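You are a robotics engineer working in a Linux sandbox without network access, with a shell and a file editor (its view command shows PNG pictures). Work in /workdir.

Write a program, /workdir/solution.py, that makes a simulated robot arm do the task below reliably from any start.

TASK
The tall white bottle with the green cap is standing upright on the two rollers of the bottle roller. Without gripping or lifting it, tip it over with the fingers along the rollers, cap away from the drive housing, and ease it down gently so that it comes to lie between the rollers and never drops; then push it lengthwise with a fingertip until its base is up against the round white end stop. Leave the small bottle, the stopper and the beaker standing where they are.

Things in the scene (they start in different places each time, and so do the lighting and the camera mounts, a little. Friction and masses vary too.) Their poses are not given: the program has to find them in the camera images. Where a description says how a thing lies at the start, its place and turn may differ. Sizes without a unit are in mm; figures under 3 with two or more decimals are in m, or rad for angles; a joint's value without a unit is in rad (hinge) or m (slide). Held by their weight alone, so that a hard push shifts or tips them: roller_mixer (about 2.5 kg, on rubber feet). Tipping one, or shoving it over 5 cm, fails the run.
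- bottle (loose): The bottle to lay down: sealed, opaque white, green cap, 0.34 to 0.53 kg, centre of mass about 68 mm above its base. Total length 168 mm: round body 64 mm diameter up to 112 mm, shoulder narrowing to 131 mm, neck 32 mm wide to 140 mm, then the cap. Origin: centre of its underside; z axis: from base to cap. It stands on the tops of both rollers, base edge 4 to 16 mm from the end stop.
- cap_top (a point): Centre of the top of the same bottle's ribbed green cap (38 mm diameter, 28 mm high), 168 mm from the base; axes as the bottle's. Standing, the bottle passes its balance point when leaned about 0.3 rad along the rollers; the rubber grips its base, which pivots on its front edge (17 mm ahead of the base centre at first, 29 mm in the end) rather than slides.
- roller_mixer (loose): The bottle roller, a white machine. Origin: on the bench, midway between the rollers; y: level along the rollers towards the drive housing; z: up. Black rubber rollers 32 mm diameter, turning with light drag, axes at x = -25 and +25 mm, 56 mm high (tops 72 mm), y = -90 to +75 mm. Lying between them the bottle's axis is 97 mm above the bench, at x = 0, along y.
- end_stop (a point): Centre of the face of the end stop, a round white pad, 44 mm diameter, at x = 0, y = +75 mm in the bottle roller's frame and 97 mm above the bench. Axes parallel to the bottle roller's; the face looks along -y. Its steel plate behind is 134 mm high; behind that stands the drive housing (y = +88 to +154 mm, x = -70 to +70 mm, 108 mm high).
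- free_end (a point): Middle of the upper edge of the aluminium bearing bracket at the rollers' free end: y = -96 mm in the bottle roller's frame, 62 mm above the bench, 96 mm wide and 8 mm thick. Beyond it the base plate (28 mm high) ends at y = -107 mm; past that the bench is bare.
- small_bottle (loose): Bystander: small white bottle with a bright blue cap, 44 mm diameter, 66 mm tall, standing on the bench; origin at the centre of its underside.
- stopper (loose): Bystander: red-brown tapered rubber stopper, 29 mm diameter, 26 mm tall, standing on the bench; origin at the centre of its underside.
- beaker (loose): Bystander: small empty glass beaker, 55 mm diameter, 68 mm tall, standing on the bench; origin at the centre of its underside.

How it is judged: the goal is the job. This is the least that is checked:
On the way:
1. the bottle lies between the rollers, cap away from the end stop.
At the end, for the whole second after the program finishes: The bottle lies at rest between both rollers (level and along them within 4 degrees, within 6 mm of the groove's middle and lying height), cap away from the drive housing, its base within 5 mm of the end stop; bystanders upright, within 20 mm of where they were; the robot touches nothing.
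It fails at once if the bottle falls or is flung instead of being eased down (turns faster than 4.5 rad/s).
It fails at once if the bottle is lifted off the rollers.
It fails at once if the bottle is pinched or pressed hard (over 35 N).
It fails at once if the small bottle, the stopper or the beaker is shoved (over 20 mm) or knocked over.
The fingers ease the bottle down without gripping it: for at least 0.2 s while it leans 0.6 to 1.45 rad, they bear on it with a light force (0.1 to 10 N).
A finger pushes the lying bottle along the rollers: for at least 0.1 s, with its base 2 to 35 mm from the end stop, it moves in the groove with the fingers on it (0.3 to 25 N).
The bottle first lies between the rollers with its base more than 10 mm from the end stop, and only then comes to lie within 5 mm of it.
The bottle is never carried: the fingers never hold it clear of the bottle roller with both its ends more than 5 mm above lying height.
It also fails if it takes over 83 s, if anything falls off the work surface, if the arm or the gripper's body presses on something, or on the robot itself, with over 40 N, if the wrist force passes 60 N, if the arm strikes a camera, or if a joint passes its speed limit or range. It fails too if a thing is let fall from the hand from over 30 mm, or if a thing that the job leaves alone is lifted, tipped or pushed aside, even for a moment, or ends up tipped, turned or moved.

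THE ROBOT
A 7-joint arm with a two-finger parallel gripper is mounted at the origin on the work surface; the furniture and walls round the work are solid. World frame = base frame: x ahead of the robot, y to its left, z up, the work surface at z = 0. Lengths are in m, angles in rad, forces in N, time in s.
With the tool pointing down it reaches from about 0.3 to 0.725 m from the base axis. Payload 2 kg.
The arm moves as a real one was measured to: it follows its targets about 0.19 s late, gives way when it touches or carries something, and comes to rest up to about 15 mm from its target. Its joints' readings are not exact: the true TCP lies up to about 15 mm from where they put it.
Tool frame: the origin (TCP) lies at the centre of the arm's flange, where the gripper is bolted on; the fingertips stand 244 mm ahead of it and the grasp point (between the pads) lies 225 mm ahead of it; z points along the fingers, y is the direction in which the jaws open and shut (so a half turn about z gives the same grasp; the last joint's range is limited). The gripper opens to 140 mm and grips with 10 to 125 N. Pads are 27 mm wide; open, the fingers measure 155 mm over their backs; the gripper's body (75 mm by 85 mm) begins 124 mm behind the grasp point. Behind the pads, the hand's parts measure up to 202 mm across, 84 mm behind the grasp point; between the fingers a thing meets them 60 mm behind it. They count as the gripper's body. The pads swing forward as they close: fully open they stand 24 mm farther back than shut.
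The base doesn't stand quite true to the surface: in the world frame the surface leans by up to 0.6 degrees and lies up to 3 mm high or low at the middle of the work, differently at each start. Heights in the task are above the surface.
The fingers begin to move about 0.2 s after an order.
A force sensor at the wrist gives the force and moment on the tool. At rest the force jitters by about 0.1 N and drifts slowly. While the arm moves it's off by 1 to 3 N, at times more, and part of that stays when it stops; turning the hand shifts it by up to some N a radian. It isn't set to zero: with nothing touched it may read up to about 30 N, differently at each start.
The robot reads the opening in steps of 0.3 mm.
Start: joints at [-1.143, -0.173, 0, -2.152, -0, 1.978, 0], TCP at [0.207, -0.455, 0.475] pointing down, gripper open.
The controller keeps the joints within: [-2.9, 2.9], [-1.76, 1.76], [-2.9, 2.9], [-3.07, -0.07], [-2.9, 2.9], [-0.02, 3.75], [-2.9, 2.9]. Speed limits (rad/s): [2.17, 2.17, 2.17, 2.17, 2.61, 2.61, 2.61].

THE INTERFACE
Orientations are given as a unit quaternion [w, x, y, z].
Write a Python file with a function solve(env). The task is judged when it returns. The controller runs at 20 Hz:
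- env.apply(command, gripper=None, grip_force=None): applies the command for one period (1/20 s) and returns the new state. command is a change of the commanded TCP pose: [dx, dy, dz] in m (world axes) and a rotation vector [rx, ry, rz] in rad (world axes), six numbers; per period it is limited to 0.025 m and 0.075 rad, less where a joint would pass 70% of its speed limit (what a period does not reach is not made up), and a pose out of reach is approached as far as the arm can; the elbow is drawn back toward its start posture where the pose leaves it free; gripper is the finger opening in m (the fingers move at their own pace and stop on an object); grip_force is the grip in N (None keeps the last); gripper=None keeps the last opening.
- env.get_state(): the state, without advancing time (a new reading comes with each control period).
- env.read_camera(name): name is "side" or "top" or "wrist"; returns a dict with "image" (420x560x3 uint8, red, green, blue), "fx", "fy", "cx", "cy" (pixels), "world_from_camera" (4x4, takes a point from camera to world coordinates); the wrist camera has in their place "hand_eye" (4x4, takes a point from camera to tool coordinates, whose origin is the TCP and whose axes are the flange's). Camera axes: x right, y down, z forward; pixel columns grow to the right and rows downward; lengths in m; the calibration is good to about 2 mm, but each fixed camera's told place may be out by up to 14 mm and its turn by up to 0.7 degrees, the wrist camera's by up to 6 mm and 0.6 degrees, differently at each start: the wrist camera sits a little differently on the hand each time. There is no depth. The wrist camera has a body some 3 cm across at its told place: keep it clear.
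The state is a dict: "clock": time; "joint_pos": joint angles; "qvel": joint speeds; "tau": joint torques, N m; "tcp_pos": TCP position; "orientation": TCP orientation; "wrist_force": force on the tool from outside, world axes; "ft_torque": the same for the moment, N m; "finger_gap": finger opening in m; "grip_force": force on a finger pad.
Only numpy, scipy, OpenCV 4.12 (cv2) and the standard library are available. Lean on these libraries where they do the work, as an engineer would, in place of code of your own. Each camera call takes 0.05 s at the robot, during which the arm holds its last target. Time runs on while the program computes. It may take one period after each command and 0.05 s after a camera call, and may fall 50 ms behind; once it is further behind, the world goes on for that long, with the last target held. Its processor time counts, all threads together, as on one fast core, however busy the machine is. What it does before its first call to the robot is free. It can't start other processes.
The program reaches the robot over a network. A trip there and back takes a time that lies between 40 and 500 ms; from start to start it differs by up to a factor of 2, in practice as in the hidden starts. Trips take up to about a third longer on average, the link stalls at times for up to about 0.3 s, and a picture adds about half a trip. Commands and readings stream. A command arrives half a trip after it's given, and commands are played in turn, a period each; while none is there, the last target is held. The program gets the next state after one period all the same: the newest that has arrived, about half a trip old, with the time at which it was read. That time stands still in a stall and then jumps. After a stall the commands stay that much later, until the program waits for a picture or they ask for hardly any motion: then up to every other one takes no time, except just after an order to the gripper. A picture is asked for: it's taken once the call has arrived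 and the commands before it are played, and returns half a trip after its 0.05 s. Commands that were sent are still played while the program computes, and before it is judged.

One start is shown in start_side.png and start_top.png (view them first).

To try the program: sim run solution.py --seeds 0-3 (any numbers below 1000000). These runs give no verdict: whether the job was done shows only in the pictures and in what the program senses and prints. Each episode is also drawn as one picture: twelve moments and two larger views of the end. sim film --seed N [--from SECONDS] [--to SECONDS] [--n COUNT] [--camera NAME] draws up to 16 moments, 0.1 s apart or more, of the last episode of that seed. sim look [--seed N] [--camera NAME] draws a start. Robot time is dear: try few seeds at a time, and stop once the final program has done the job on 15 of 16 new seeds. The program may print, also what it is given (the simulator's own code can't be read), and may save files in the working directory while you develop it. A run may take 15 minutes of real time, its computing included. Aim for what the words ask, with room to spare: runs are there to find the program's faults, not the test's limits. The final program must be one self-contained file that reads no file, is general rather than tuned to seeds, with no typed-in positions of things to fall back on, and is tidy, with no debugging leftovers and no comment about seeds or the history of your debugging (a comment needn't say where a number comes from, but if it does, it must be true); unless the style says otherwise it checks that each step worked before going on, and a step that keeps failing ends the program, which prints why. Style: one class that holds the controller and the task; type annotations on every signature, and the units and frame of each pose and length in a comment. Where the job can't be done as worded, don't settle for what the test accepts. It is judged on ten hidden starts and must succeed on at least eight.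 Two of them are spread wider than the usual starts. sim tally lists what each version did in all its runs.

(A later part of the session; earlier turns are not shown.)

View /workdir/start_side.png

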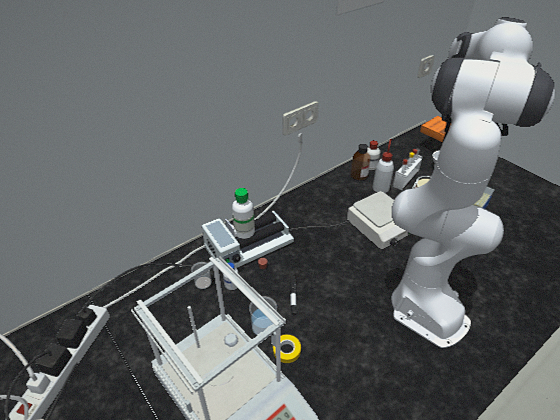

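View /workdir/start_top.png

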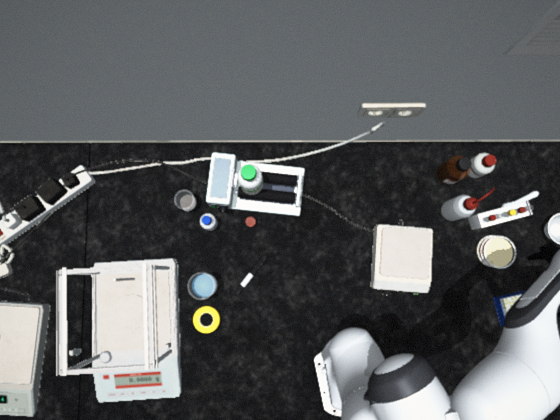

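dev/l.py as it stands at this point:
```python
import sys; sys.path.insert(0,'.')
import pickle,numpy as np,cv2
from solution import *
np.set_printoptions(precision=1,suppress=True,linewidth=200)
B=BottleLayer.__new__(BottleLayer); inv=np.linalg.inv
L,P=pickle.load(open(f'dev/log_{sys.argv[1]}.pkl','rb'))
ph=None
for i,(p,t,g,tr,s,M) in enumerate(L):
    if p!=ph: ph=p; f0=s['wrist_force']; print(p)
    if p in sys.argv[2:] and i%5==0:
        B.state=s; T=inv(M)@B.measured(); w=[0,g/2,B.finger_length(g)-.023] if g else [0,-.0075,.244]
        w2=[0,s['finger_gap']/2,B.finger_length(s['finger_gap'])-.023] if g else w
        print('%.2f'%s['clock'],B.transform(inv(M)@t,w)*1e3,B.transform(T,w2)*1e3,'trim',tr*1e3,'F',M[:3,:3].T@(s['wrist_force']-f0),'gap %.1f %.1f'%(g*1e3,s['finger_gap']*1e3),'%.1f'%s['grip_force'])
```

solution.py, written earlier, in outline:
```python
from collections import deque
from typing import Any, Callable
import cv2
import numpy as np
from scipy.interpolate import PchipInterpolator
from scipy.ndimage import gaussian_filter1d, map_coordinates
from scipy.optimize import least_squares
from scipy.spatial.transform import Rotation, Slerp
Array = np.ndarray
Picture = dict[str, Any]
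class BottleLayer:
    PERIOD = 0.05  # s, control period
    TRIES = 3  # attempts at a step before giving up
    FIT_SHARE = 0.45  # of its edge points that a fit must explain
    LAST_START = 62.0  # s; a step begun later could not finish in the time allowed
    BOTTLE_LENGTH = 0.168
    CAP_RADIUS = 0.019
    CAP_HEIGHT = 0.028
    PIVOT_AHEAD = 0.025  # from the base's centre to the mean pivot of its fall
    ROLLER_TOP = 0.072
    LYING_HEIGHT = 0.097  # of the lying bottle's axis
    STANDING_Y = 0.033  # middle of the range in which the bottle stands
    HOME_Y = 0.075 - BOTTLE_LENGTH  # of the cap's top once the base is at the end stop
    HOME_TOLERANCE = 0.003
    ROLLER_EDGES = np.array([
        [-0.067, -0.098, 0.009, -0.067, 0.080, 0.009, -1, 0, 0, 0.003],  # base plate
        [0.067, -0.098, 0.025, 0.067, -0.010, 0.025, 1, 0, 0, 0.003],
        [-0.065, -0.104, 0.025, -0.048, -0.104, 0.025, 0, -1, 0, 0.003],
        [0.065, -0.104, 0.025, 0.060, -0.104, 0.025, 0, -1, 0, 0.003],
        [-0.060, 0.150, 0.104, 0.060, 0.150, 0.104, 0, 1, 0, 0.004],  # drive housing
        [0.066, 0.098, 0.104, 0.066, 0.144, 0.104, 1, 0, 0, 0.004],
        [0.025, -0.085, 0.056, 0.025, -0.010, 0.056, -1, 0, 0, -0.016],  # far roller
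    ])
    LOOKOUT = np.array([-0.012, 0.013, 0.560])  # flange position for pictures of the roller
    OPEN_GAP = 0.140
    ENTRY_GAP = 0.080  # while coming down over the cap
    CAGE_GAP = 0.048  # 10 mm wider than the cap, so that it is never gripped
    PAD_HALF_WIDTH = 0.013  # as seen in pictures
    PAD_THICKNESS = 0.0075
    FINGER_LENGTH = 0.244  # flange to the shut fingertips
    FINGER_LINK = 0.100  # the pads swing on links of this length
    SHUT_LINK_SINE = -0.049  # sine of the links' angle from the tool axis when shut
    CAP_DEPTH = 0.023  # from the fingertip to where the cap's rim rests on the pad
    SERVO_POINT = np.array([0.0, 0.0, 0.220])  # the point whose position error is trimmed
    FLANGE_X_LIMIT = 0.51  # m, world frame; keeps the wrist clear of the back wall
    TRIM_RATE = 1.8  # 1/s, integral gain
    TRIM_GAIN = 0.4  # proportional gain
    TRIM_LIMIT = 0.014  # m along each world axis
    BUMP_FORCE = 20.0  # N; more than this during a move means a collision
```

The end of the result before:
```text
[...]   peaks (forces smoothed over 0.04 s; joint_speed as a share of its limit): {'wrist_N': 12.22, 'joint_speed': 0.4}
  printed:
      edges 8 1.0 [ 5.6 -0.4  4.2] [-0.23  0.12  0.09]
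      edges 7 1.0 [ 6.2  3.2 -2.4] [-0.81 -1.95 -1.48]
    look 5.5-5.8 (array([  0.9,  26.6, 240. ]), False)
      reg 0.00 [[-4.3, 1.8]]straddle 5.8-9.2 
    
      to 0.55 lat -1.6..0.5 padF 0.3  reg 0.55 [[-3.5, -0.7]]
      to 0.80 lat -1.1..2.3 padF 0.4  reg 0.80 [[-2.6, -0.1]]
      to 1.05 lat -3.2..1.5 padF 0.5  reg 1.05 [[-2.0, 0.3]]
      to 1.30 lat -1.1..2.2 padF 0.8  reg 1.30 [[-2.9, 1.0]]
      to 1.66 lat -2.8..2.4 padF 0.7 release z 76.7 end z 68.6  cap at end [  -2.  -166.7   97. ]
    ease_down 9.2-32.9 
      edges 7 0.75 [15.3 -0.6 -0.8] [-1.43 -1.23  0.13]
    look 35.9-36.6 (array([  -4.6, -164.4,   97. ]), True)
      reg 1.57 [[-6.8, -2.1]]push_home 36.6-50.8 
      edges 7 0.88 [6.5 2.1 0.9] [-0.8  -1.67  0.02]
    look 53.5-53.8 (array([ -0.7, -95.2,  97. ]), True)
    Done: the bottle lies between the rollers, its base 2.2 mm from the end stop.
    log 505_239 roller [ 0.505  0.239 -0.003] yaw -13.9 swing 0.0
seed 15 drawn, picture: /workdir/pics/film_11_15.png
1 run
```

```bash
cd /workdir; sim film --seed 38 --from 7 --to 33 --n 16 --camera wrist; python3 dev/l.py 490_021 ease_down | cut -c1-140 | head -60
```

View /workdir/pics/film_9_38.png

```text
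picture: /workdir/pics/part_1_38.png
go_to_lookout
look
straddle
ease_down
7.38 [  3.6 -16.4 240. ] [  2.9 -16.5 240.9] trim [ 0.6 -1.7 -0.6] F [0. 0. 0.] gap 80.0 79.9 0.0
7.46 [  3.5 -15.2 240. ] [  2.9 -16.5 240.9] trim [ 0.9 -1.7 -1. ] F [-0.1  0.1  0.1] gap 80.0 79.9 0.0
7.87 [  3.4 -12.6 239.9] [  3.1 -16.3 240.7] trim [ 1.1 -1.8 -1.2] F [0.2 0.  0.3] gap 80.0 79.9 0.0
8.12 [  3.2  -9.  239.9] [  3.2 -14.5 240.5] trim [ 1.5 -1.9 -1.6] F [ 0.5 -0.   0.2] gap 80.0 79.9 0.0
8.37 [  3.   -5.3 239.9] [  3.3 -11.5 240.2] trim [ 1.9 -1.9 -2. ] F [ 0.1  0.6 -0.4] gap 80.0 79.9 0.0
8.62 [  2.9  -2.1 240. ] [  3.3  -8.2 239.8] trim [ 2.  -2.  -2.3] F [0.2 0.4 0.3] gap 80.0 79.9 0.0
8.87 [  2.8  -0.3 240.1] [  3.2  -5.1 239.5] trim [ 2.2 -2.  -2.3] F [-0.5  0.6  0.5] gap 80.0 79.9 0.0
9.12 [  2.7  -0.  240.1] [  3.2  -2.5 239.4] trim [ 2.3 -2.  -2.2] F [-0.2  0.5  0.2] gap 80.0 79.9 0.0
9.37 [  2.7  -0.7 240.1] [  3.3  -1.  239.6] trim [ 2.3 -1.9 -2.1] F [ 0.   0.4 -0. ] gap 80.0 79.9 0.0
9.62 [  2.7  -2.  240. ] [  3.2  -1.1 239.6] trim [ 2.3 -1.9 -2. ] F [0.2 0.  0.2] gap 80.0 79.9 0.0
9.87 [  2.7  -4.1 240. ] [  3.1  -3.5 239.5] trim [ 2.2 -1.9 -1.8] F [0.1 0.4 0.6] gap 80.0 79.9 0.0
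10.00 [  2.7  -6.8 239.9] [  3.1  -5.3 239.5] trim [ 2.1 -1.7 -1.4] F [-0.4  0.7  0.3] gap 80.0 79.9 0.0
10.37 [  2.7 -10.  239.6] [  3.3 -11.8 239.2] trim [ 1.9 -1.5 -0.7] F [ 0.1 -0.   0.2] gap 80.0 79.9 0.0
10.62 [  2.7 -13.9 239.3] [  3.3 -14.5 238.2] trim [ 1.5 -1.1  0.8] F [ 0.   0.4 -0.4] gap 80.0 79.9 0.0
10.88 [  2.7 -18.2 238.8] [  3.  -17.7 236.9] trim [ 1.1 -0.6  2.6] F [-0.3  0.3 -0.1] gap 80.0 79.9 0.0
11.12 [  2.7 -22.8 238.2] [  3.3 -20.8 237.7] trim [ 0.8 -0.2  4.4] F [-0.1 -0.2  0.2] gap 77.1 79.9 0.0
11.38 [  2.7 -27.8 237.4] [  4.1 -24.5 239.1] trim [0.3 0.  5.5] F [ 0.1  0.4 -0.3] gap 71.7 79.9 0.0
11.62 [  2.7 -33.  236.3] [  5.5 -28.1 239.1] trim [-0.8  0.   5.7] F [0.8 0.1 0.1] gap 66.1 75.2 0.0
11.87 [  2.6 -38.3 235.1] [  6.3 -32.1 238. ] trim [-2.3  0.   5.6] F [-0.1  0.6  0.2] gap 60.4 69.8 0.0
12.12 [  2.6 -43.6 233.7] [  5.4 -37.8 236.7] trim [-4.   0.   5.5] F [-0.2 -0.3  0. ] gap 54.6 64.1 0.0
12.37 [  2.6 -48.8 232.1] [  2.5 -43.4 235.4] trim [-4.9  0.   5.5] F [-0.3  0.1 -0.3] gap 48.8 58.1 0.0
12.62 [  2.6 -53.9 230.4] [ -0.8 -48.9 235.2] trim [-4.3  0.   5.1] F [-0.  -0.  -0.2] gap 48.0 52.5 0.0
12.87 [  2.5 -58.7 228.6] [ -2.3 -53.5 235.2] trim [-2.4  0.2  4. ] F [-0.1 -0.5  0.4] gap 48.0 48.0 0.0
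13.12 [  2.5 -63.1 226.8] [ -0.6 -58.1 232.2] trim [-0.5  0.5  2.5] F [0.1 0.1 0.6] gap 48.0 48.0 0.0
13.37 [  2.5 -67.1 225. ] [  1.9 -62.2 228. ] trim [0.4 0.6 1.9] F [ 0.5  0.2 -0.1] gap 48.0 48.0 0.0
13.61 [  2.4 -70.7 223.4] [  2.9 -66.4 224.8] trim [0.3 0.5 2.3] F [-0.9 -0.2 -0. ] gap 48.0 48.0 0.0
13.88 [  2.4 -73.8 221.9] [  2.7 -71.  223.4] trim [-0.1  0.3  2.8] F [-0.3 -0.2 -0.6] gap 48.0 48.0 0.1
14.12 [  2.4 -76.3 220.6] [  1.5 -74.7 222.7] trim [-0.1  0.3  3. ] F [0.2 0.2 0.1] gap 48.0 48.0 0.1
14.37 [  2.4 -78.2 219.5] [  1.  -77.9 221.5] trim [0.4 0.4 2.8] F [-0.  -0.3 -0.3] gap 48.0 48.0 0.1
14.62 [  2.4 -79.5 218.8] [  1.1 -80.8 219.9] trim [0.9 0.5 2.5] F [-0.4 -0.9 -0.2] gap 48.0 48.0 0.1
14.87 [  2.3 -80.2 218.4] [  1.6 -82.9 218.6] trim [1.3 0.6 2.3] F [-0.2 -0.2  0.3] gap 48.0 48.0 0.2
15.12 [  2.3 -80.3 218.4] [  2.3 -84.1 217.9] trim [1.4 0.6 2.2] F [-0.1 -0.2 -0.1] gap 48.0 48.0 0.2
15.66 [  2.3 -80.3 218.4] [  2.6 -84.5 217.5] trim [1.4 0.6 2.2] F [-0.2 -0.2  0.1] gap 48.0 48.0 0.2
15.91 [  8.7 -80.3 218.4] [ 12.3 -84.4 217.5] trim [1.2 2.  2.7] F [-0.4 -0.5  0.2] gap 48.0 48.0 0.2
16.16 [  2.6 -80.3 218.4] [ 11.8 -82.7 217.4] trim [1.2 3.5 3.3] F [-0.1 -0.2  0.3] gap 48.0 48.0 0.2
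16.41 [  2.3 -81.4 217.7] [ 10.5 -82.9 217.2] trim [1.1 4.5 4. ] F [-0.4 -0.5  0.3] gap 48.9 48.0 0.2
16.66 [  2.3 -85.6 215.2] [  9.8 -83.2 217.3] trim [0.7 5.5 4.7] F [ 0.1 -0.   0.4] gap 52.5 49.0 0.2
16.91 [  2.2 -92.  211.1] [  7.1 -85.  217.6] trim [-1.4  6.2  4.9] F [ 1.2 -0.3  0. ] gap 58.1 52.5 0.2
17.05 [  2.1 -99.3 205.8] [  4.5 -87.9 217.2] trim [-2.7  6.5  4.3] F [0.  0.3 0.7] gap 64.7 55.6 0.1
17.41 [   2.  -106.1  200.4] [  0.1 -96.5 210.1] trim [-2.5  6.5  4.3] F [-0.2 -1.  -0.5] gap 71.0 61.9 0.3
17.66 [   2.  -111.1  195.9] [ -1.2 -97.2 207.6] trim [-1.6  6.6  4.2] F [-0.3 -1.  -0.1] gap 75.9 65.7 0.4
17.92 [   1.9 -113.7  193.6] [  -3.  -104.2  200.8] trim [0.3 6.1 4.8] F [-0.1 -1.1 -0. ] gap 78.4 72.0 0.4
18.16 [   1.9 -113.9  193.4] [  -1.6 -109.6  196.3] trim [1.1 5.8 5.1] F [-0.3 -0.6 -1.2] gap 78.7 76.5 0.4
18.76 [   1.9 -113.9  193.4] [   2.3 -112.9  194.2] trim [1.1 5.8 5.1] F [-0.4 -0.5 -0.9] gap 78.7 78.7 0.3
19.02 [   6.  -113.9  193.4] [  10.3 -112.9  194.3] trim [1.  5.4 5.5] F [-0.5 -0.2 -0.2] gap 78.7 78.7 0.3
19.26 [   1.9 -113.9  193.4] [   8.8 -114.2  194.3] trim [1.  4.8 5.5] F [-0.  -0.4 -0.7] gap 78.7 78.7 0.3
19.51 [   1.9 -115.3  192. ] [   7.6 -116.   194.3] trim [1.  5.2 5.5] F [ 0.3 -0.3 -1. ] gap 80.1 78.7 0.3
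19.76 [   1.8 -119.2  188. ] [   6.7 -116.2  194. ] trim [0.8 5.8 5.5] F [ 0.3 -0.9 -0.6] gap 84.1 79.9 0.3
20.01 [   1.7 -124.6  182.1] [   4.4 -118.9  191.7] trim [-0.6  6.3  5.3] F [ 0.1 -0.5 -1.4] gap 90.0 84.1 0.3
20.26 [   1.6 -130.4  175. ] [   1.  -124.7  184.9] trim [-1.2  6.5  5.1] F [-0.1 -0.8 -0.2] gap 96.7 90.1 0.4
20.52 [   1.5 -135.4  168.3] [  -1.3 -131.1  176.4] trim [-0.6  6.6  5.1] F [-0.6 -2.6 -0.3] gap 102.8 96.7 0.6
20.76 [   1.4 -138.8  163.2] [  -2.  -135.9  169.5] trim [0.7 6.5 5.2] F [-0.7 -1.1 -0.8] gap 107.3 102.7 0.6
21.01 [   1.4 -140.3  160.9] [  -0.5 -139.4  164.4] trim [1.7 6.4 5.3] F [-0.4 -2.  -0.3] gap 109.3 107.1 0.7
21.27 [   1.4 -140.3  160.8] [   0.6 -141.3  161.8] trim [1.8 6.4 5.3] F [-0.2 -1.4 -0.3] gap 109.3 109.3 0.7
21.63 [   9.9 -140.3  160.8] [   9.9 -141.2  161.9] trim [1.8 6.4 5.3] F [-0.3 -1.4 -0.3] gap 109.3 109.3 0.7
21.89 [   4.4 -140.3  160.8] [   9.7 -141.2  162. ] trim [1.7 6.4 5.5] F [-0.3 -1.3 -0.3] gap 109.3 109.3 0.6
```

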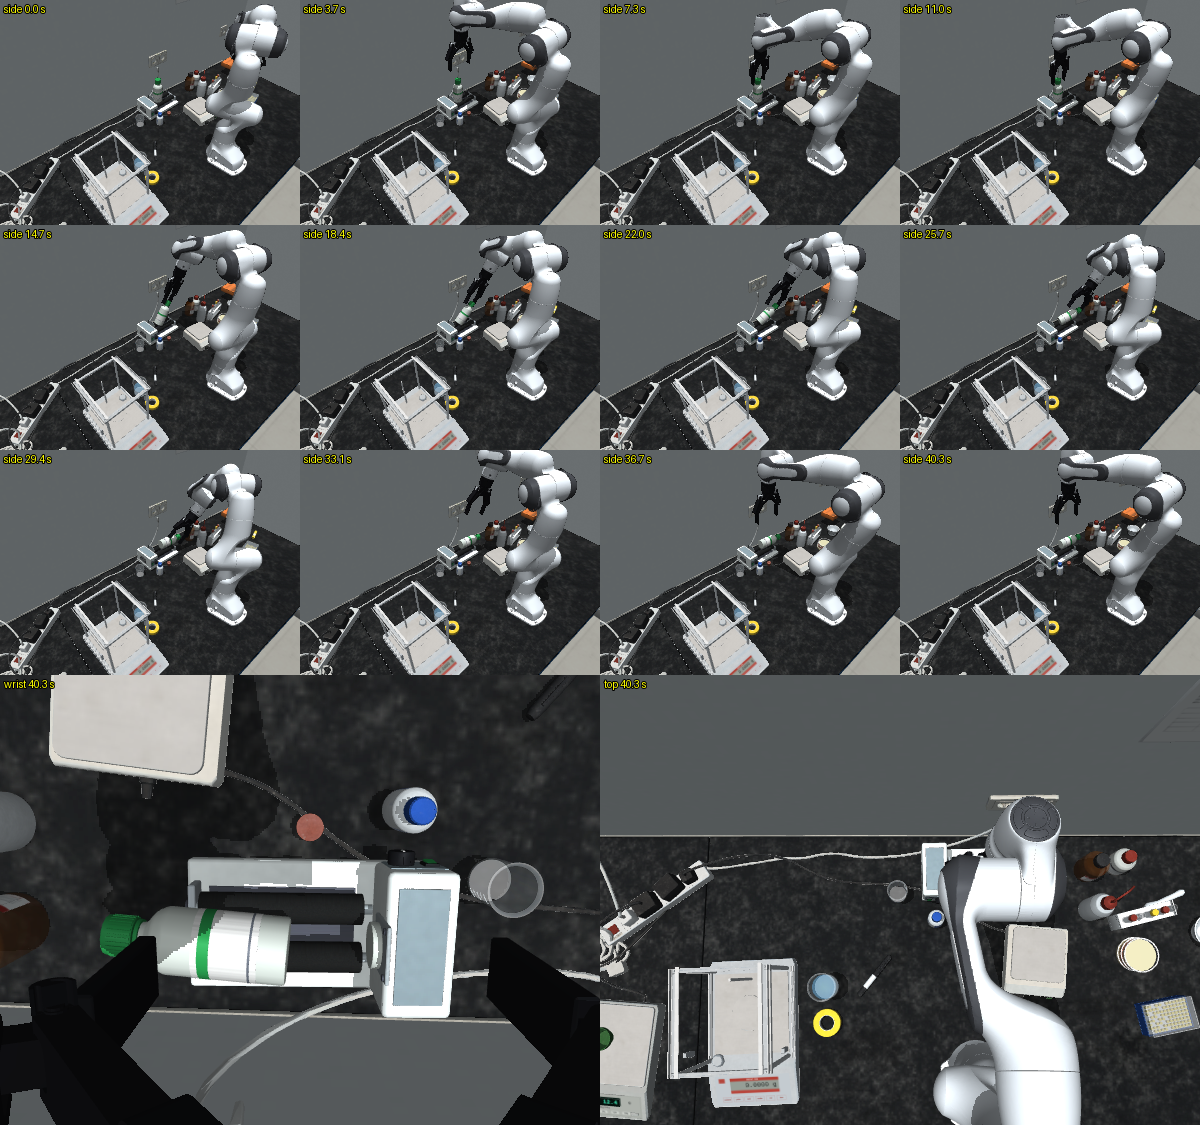

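View /workdir/pics/part_1_38.png

```bash
cd /workdir; cat > dev/f.py <<'E'
import sys; sys.path.insert(0,'.')
import pickle,numpy as np,cv2
from solution import *
B=BottleLayer.__new__(BottleLayer); inv=np.linalg.inv
rows=[]
for n in sys.argv[1:]:
    L,P=pickle.load(open(f'dev/log_{n}.pkl','rb'))
    ims=[];M0=[M for ph,p,M in P if ph=='straddle'][0]
    for ph,p,M in P:
        if ph not in('straddle','ease_down','push_home'): continue
        V=inv(p['world_from_camera'])@M0
        im=(255*(p['image'][...,::-1]/255.)**.7).astype(np.uint8).copy()
        def poly(pts,c): cv2.polylines(im,[np.round(B.project(p,V,np.array(pts))).astype(np.int32)],True,c,1)
        poly([(-.07,-.107,.028),(.07,-.107,.028),(.07,.088,.028),(-.07,.088,.028)],(0,0,255))
        poly([(-.07,.088,.108),(.07,.088,.108),(.07,.154,.108),(-.07,.154,.108)],(0,0,255))
        ims.append(im)
    ims=(ims[:5]+ims[-1:]); rows+= [np.hstack(ims[:3]),np.hstack(ims[3:])]
cv2.imwrite('m.png',np.vstack(rows))
E
python3 dev/f.py 490_021 505_239
```

View /workdir/m.png

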